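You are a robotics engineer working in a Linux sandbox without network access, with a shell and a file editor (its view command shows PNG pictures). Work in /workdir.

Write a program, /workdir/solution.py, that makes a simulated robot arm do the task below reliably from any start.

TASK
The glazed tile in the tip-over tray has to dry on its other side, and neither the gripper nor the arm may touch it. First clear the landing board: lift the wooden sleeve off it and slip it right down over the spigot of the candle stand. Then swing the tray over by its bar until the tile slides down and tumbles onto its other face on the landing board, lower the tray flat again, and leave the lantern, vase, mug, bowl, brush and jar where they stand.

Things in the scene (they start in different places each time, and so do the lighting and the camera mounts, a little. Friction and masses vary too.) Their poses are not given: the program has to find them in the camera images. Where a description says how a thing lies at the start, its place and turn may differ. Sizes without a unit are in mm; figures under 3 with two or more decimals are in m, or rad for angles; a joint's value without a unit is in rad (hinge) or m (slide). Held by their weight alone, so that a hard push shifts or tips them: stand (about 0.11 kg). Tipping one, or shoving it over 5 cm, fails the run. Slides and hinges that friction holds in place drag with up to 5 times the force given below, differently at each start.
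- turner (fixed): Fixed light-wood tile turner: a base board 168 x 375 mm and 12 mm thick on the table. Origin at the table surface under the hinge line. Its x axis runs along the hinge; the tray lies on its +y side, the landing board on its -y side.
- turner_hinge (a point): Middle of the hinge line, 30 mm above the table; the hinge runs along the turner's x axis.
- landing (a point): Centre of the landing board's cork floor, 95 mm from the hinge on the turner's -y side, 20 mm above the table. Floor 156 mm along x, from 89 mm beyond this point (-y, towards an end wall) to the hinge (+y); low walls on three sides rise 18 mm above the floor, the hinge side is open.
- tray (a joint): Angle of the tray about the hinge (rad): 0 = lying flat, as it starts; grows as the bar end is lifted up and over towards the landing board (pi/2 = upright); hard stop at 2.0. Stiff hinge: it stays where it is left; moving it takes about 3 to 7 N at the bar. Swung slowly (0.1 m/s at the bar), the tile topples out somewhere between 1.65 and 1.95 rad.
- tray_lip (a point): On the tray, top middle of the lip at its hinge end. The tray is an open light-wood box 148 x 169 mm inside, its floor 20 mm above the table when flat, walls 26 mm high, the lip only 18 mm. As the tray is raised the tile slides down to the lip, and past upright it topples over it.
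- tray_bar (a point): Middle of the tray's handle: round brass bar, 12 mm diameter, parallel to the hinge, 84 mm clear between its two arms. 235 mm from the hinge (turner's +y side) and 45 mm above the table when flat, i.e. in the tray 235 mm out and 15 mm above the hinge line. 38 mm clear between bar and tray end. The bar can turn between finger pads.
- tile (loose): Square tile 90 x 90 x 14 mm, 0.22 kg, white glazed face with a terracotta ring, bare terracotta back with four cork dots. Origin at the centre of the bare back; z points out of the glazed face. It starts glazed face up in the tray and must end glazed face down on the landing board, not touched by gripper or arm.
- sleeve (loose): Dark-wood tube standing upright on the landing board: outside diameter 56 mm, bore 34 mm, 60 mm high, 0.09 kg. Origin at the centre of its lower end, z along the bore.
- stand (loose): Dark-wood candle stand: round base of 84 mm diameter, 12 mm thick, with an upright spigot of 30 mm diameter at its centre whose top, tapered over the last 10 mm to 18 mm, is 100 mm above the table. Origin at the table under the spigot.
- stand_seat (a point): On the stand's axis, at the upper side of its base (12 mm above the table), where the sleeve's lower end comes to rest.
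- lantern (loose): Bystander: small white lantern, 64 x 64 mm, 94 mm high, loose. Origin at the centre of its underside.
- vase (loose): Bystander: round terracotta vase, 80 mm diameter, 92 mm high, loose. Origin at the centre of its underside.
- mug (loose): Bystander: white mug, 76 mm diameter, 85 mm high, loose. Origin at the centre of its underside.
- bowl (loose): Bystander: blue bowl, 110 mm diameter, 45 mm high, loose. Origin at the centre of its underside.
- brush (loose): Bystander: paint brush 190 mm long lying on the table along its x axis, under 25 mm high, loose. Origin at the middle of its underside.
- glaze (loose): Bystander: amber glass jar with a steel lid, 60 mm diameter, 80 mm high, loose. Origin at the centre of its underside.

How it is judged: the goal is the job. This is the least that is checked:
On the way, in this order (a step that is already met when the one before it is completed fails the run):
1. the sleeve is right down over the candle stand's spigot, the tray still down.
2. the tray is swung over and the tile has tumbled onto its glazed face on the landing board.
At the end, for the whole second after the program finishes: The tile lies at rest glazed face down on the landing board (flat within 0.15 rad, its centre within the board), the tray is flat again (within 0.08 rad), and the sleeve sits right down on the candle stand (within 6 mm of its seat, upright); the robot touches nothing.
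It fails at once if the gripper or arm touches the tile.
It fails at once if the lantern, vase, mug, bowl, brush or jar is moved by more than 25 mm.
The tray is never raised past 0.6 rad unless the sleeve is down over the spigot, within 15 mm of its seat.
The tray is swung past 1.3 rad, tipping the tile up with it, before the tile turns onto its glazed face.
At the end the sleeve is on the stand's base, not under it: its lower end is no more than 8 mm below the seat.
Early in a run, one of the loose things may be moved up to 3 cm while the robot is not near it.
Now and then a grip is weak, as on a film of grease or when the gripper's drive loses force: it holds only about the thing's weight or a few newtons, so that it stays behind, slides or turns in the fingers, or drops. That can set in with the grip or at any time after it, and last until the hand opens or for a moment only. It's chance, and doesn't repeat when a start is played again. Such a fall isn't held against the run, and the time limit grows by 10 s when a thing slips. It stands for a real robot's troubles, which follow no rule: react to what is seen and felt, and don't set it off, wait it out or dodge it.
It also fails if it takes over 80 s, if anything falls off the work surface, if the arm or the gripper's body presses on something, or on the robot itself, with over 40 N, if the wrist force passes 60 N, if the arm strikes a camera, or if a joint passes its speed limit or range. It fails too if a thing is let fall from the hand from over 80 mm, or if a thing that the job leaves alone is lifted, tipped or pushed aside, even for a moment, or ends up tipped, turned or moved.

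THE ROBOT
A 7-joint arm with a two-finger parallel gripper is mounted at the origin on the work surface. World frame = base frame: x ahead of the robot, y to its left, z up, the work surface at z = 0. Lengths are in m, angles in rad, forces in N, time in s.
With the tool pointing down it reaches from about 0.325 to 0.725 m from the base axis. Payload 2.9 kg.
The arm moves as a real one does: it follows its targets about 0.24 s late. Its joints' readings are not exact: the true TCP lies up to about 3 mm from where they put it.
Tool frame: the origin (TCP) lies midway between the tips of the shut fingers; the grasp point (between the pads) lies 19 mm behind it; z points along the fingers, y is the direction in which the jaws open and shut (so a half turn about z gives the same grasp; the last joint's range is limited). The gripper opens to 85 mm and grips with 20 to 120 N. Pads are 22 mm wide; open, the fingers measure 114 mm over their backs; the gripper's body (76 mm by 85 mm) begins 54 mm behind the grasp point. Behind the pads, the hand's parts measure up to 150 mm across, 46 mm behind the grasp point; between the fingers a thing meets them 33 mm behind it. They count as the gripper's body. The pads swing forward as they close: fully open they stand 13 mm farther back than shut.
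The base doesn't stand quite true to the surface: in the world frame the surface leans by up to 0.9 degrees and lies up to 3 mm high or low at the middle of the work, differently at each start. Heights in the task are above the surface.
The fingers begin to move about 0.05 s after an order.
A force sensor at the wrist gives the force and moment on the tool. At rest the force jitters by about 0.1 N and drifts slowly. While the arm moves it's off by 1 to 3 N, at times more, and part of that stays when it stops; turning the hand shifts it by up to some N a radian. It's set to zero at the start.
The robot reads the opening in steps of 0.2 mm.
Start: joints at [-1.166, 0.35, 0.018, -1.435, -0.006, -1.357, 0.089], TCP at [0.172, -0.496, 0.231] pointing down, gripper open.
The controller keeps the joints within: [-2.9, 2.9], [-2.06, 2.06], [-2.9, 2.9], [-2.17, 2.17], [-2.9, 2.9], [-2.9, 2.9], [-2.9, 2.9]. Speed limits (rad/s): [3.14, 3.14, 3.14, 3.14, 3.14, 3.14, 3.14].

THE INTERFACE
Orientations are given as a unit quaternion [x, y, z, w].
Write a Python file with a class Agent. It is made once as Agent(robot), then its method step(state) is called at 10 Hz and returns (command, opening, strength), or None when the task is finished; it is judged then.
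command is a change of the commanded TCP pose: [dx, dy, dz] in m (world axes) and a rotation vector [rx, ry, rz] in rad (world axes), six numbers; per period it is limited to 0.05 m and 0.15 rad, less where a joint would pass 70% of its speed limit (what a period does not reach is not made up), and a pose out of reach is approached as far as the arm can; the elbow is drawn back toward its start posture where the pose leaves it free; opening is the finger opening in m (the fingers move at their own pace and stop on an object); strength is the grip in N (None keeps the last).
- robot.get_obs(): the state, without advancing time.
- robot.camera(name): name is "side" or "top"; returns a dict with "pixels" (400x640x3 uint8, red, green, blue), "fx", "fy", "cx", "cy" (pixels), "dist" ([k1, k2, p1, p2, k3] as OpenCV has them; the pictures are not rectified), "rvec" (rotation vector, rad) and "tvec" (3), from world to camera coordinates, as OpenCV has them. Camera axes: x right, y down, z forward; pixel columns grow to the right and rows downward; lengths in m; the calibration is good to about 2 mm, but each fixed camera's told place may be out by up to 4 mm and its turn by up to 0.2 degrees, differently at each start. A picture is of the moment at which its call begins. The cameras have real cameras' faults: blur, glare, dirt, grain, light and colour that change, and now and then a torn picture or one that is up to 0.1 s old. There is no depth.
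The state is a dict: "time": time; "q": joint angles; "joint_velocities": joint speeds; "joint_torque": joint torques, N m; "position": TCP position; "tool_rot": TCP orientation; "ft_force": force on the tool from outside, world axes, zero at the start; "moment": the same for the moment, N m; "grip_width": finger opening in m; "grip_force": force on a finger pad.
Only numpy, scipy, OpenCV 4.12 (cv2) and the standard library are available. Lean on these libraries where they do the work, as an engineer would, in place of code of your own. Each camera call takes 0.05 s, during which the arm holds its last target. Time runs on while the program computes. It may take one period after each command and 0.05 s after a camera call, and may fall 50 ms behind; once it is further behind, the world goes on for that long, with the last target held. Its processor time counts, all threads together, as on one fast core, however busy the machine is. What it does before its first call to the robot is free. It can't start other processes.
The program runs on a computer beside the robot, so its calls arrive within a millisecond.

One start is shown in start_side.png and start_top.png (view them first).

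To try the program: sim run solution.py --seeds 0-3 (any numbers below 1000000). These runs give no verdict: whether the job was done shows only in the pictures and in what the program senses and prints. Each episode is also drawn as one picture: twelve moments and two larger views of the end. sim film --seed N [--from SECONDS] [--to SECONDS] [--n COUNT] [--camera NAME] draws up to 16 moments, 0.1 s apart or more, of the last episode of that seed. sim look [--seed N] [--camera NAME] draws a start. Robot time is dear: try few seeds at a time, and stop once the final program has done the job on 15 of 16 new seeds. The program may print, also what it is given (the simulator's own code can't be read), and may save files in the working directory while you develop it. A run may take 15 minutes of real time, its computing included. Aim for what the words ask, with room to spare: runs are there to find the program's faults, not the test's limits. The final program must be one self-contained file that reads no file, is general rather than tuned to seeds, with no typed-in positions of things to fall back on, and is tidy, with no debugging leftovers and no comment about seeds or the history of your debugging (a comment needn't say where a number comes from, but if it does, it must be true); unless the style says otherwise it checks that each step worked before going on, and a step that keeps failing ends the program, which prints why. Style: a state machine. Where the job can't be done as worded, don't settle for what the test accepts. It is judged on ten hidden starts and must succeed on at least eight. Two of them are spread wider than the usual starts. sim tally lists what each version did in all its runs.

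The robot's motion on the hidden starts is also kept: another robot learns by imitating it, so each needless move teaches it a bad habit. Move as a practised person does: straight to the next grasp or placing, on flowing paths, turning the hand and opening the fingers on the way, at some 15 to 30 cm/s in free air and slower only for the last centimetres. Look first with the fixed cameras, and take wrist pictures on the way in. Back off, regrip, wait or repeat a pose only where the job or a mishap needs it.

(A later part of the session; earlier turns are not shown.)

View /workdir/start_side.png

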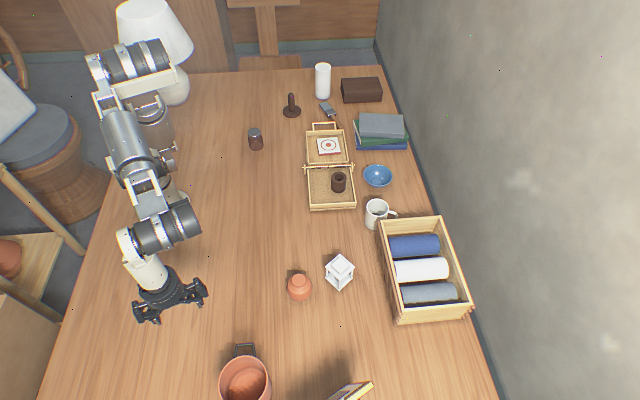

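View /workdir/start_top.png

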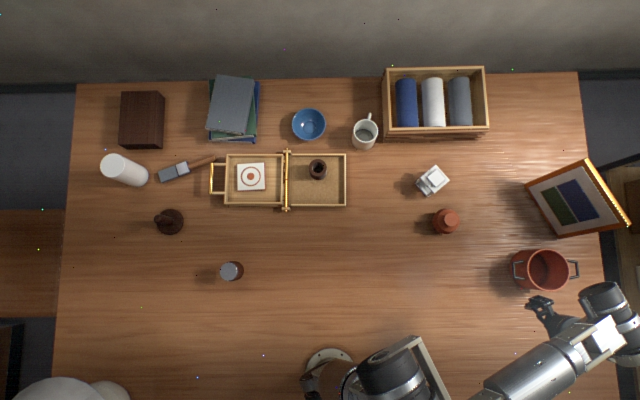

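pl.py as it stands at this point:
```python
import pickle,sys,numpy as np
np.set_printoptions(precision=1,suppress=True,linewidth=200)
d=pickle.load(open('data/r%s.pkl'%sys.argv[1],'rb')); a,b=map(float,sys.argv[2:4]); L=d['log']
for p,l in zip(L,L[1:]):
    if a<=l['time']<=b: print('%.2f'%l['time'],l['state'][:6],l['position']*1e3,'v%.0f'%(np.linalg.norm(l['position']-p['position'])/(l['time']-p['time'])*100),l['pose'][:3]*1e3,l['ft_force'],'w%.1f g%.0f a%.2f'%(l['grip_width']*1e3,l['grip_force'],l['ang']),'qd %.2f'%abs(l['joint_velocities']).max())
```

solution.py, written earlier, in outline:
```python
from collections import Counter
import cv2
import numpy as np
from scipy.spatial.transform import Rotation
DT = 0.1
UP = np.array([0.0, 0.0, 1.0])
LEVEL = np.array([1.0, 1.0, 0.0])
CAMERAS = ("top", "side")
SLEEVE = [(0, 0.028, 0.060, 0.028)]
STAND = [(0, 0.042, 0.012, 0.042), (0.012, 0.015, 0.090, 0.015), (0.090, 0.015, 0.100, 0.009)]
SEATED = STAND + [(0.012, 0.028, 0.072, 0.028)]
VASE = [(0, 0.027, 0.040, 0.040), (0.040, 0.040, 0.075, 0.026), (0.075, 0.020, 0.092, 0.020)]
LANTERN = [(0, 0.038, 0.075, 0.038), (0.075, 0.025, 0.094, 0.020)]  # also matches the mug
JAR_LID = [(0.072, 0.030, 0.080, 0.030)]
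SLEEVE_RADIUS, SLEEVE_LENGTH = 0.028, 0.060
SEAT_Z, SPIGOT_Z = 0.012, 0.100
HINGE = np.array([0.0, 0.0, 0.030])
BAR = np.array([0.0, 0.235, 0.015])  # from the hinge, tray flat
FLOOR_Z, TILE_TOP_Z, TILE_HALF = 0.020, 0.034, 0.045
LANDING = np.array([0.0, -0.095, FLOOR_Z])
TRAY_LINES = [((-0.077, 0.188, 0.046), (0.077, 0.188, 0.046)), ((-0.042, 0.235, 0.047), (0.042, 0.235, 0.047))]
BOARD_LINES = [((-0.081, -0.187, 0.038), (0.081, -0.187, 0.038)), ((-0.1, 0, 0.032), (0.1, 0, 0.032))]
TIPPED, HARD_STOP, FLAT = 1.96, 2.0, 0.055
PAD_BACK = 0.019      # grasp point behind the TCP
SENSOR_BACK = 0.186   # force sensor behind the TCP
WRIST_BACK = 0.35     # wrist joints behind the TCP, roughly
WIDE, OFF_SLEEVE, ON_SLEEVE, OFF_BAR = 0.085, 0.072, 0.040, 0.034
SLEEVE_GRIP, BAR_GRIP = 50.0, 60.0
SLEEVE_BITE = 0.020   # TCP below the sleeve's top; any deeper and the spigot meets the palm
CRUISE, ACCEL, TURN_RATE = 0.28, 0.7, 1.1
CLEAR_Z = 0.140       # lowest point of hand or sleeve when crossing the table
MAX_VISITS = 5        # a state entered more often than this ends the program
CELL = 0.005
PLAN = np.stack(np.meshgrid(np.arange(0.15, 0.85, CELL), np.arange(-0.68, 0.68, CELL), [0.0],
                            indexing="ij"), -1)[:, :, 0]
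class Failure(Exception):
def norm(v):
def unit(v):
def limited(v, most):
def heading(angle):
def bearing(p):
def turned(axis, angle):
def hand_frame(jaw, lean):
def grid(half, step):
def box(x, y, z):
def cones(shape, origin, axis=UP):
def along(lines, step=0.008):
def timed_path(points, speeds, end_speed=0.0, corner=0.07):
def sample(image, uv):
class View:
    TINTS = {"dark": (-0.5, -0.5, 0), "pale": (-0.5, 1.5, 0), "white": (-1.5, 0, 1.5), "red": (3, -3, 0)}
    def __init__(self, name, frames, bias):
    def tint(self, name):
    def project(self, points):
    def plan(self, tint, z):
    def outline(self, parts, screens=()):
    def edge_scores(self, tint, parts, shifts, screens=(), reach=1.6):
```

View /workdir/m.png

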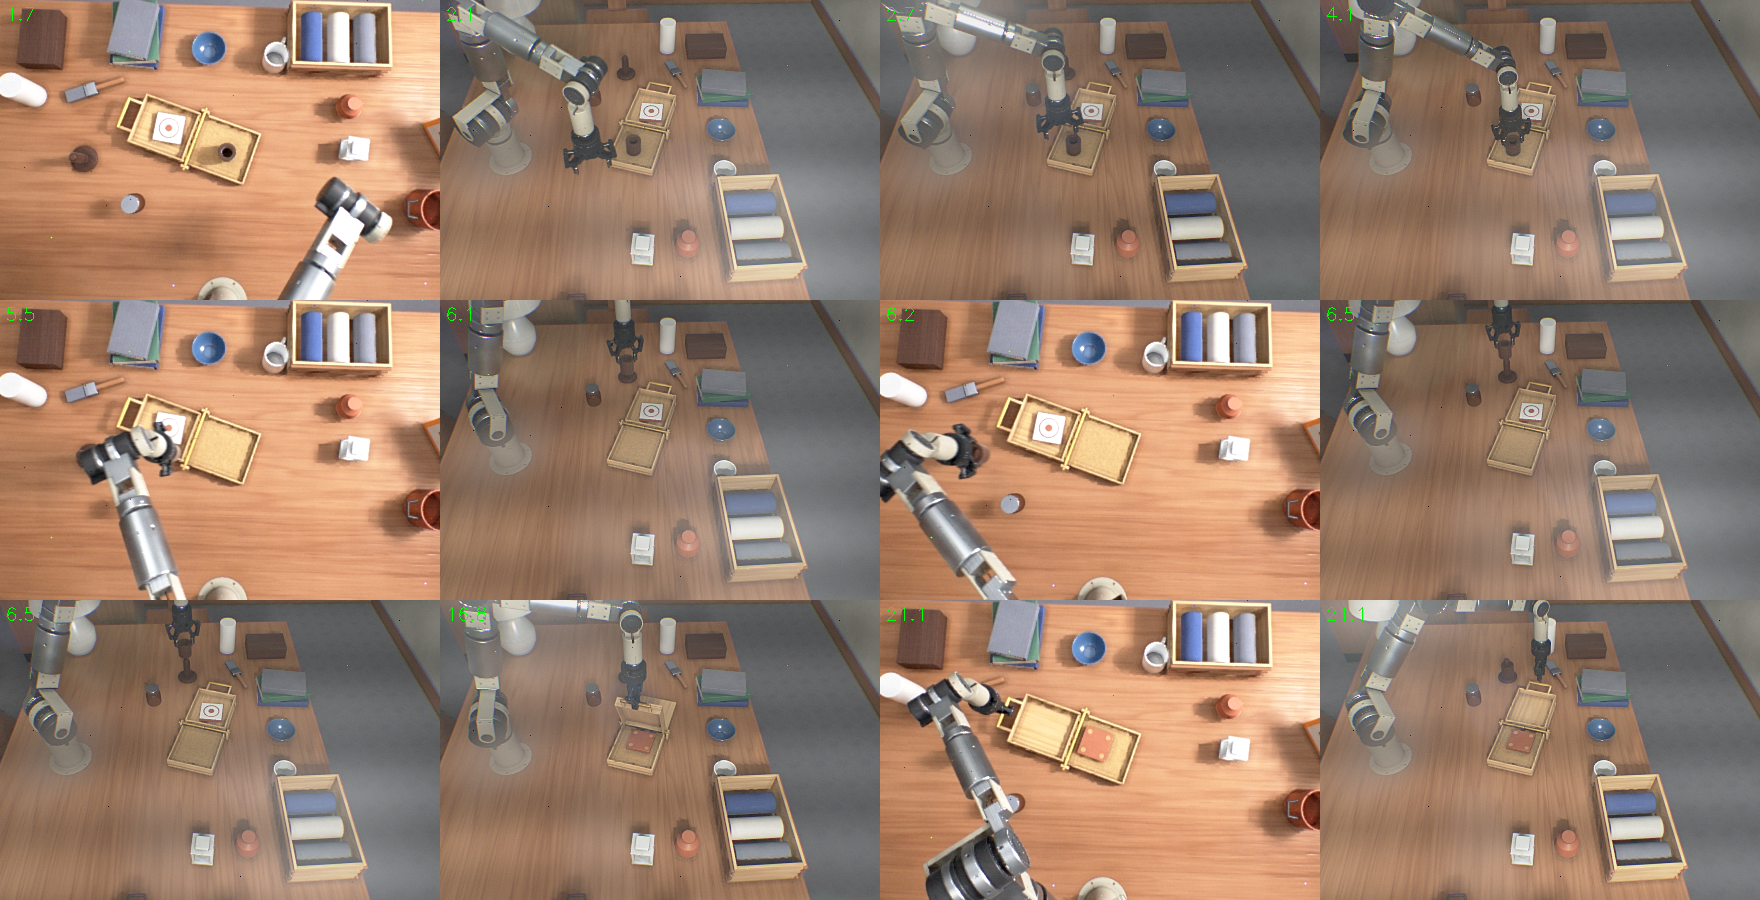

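```bash
cd /workdir; for s in 8 9 10; do python3 pl.py $s 3.5 9.5 | awk '{printf "%s ", $(NF-3)}'; echo; done
python3 -c "
import pickle,cv2,numpy as np
d=pickle.load(open('data/r11.pkl','rb'))
P=[p for p in d['pics'] if p[1]=='side'];print([round(p[0],1) for p in P])
A=[cv2.resize(p[2]['pixels'][190:350,280:400,::-1],None,fx=3,fy=3,interpolation=cv2.INTER_CUBIC) for p in P[2:12]]
cv2.imwrite('m.png',np.vstack([np.hstack(A[:5]),np.hstack(A[5:])]))"
```

View /workdir/m.png

```text
g0 g0 g0 g0 g53 g53 g53 g53 g53 g53 g53 g53 g53 g53 g53 g53 g53 g53 g53 g53 g53 g53 g53 g53 g53 g53 g53 g53 g53 g53 g53 g53 g53 g53 g53 g53 g53 g53 g53 g53 g53 g53 g53 g53 g53 g53 g53 g53 g53 g53 g53 g0 g0 g0 g0 g0 g0 
g0 g0 g0 g54 g52 g52 g52 g53 g53 g53 g53 g53 g53 g53 g53 g53 g53 g53 g53 g53 g53 g53 g53 g53 g53 g53 g53 g53 g53 g53 g53 g53 g53 g53 g53 g53 g53 g53 g53 g53 g53 g53 g53 g53 g53 g53 g53 g53 g53 g53 g53 g0 g0 g0 g0 g0 g0 g0 
g0 g0 g0 g0 g53 g52 g52 g53 g53 g53 g53 g53 g53 g53 g53 g53 g53 g53 g53 g53 g53 g53 g53 g53 g53 g53 g53 g53 g53 g53 g53 g53 g53 g53 g53 g53 g53 g53 g53 g53 g53 g53 g53 g53 g53 g53 g53 g53 g53 g53 g53 g53 g53 g53 g54 g0 g0 
[0.0, 0.0, 0.0, 2.0, 2.6, 2.6, 4.8, 6.3, 6.3, 6.7, 17.7, 22.0, 22.0]
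```

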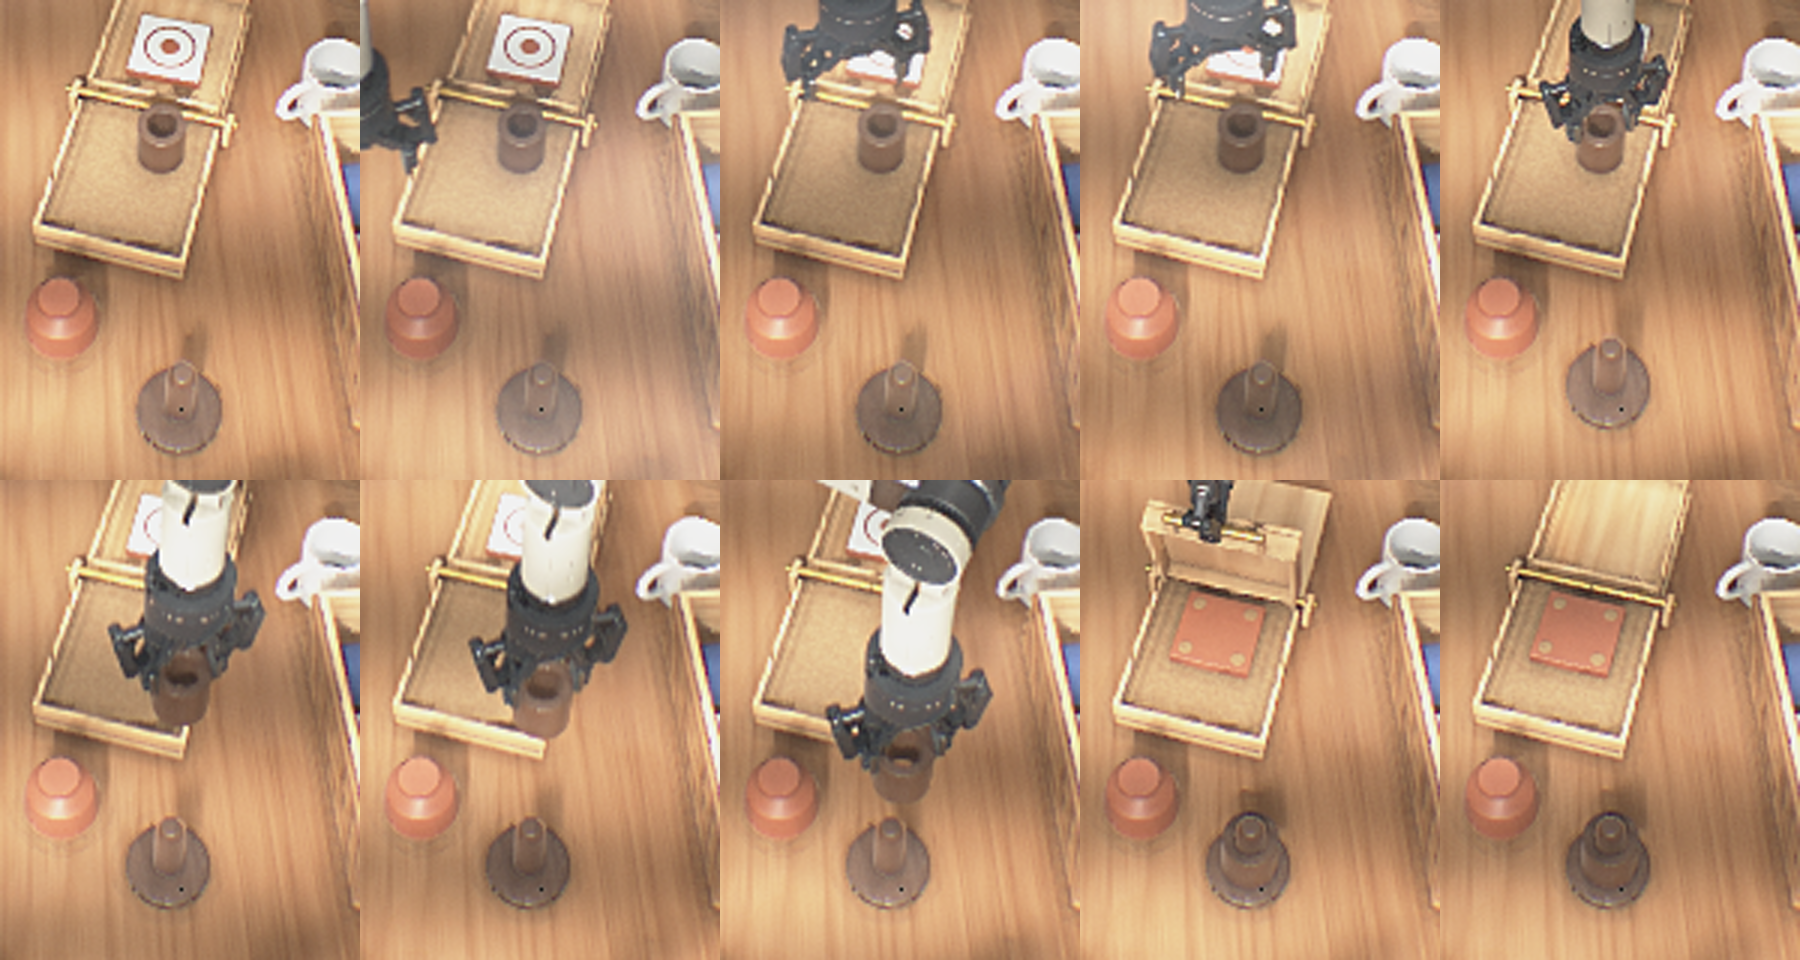

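```bash
cd /workdir; cat > z2.py <<'E'
import pickle; from solution import *
d=pickle.load(open('data/r11.pkl','rb')); A=[]
for t,n,c in [d['pics'][i] for i in (0,3,7,8,10)]:
    v=View(n,[c],d['bias'][n]); o=np.array([.552,-.161,.02]); u=v.project(o+.03*UP).astype(int)
    ys=np.arange(-.024,.0121,.002); print(t,n,[ (100*v.edge_scores('dark',cones(SLEEVE,o),np.outer(ys,[0,1,0]),reach=r)).astype(int) for r in (1.2,1.6)])
    im=cv2.resize(cv2.getRectSubPix(c['pixels'],(40,48),tuple(map(float,u)))[...,::-1],None,fx=9,fy=9,interpolation=cv2.INTER_CUBIC)
    for p,col in ((o,(0,255,0)),(o+[-.0015,-.014,0],(255,255,0))):
        for q in v.outline(cones(SLEEVE,p))[0]: cv2.circle(im,tuple(((q-u+[20,24])*9).astype(int)),1,col,-1)
    A.append(im)
cv2.imwrite('m.png',np.hstack(A))
E
python3 z2.py
```

View /workdir/m.png

```text
0.0 top [array([ 1,  3,  5,  8, 11, 15, 17, 20, 21, 20, 18, 17, 18, 21, 23, 22, 21,
       15,  7]), array([ 2,  3,  6, 10, 13, 17, 19, 21, 23, 23, 21, 21, 23, 25, 26, 25, 22,
       17,  9])]
0.0 side [array([42, 41, 38, 37, 37, 39, 42, 44, 42, 35, 30, 26, 23, 21, 20, 18, 14,
       11, 11]), array([48, 48, 44, 42, 42, 43, 44, 45, 44, 39, 35, 30, 26, 23, 21, 19, 16,
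       13, 10])]
1.9583 side [array([37, 35, 34, 34, 35, 37, 40, 42, 41, 36, 32, 28, 24, 23, 22, 20, 17,
       14, 13]), array([42, 40, 38, 38, 39, 40, 43, 45, 44, 40, 38, 32, 27, 27, 24, 23, 20,
       17, 14])]
2.6083 side [array([38, 38, 37, 37, 38, 40, 41, 42, 39, 33, 29, 25, 22, 20, 19, 16, 12,
        9,  8]), array([43, 45, 42, 41, 42, 44, 44, 44, 42, 37, 33, 29, 25, 23, 20, 18, 14,
       11,  8])]
4.8083 side [array([21, 17, 15, 16, 15, 14, 13, 12,  7,  2, -1, -2, -2,  0,  0,  0,  0,
       -1, -2]), array([24, 19, 17, 16, 14, 12, 11,  7,  6,  3,  0, -2, -4, -2, -1, -1,  0,
       -2, -4])]
```

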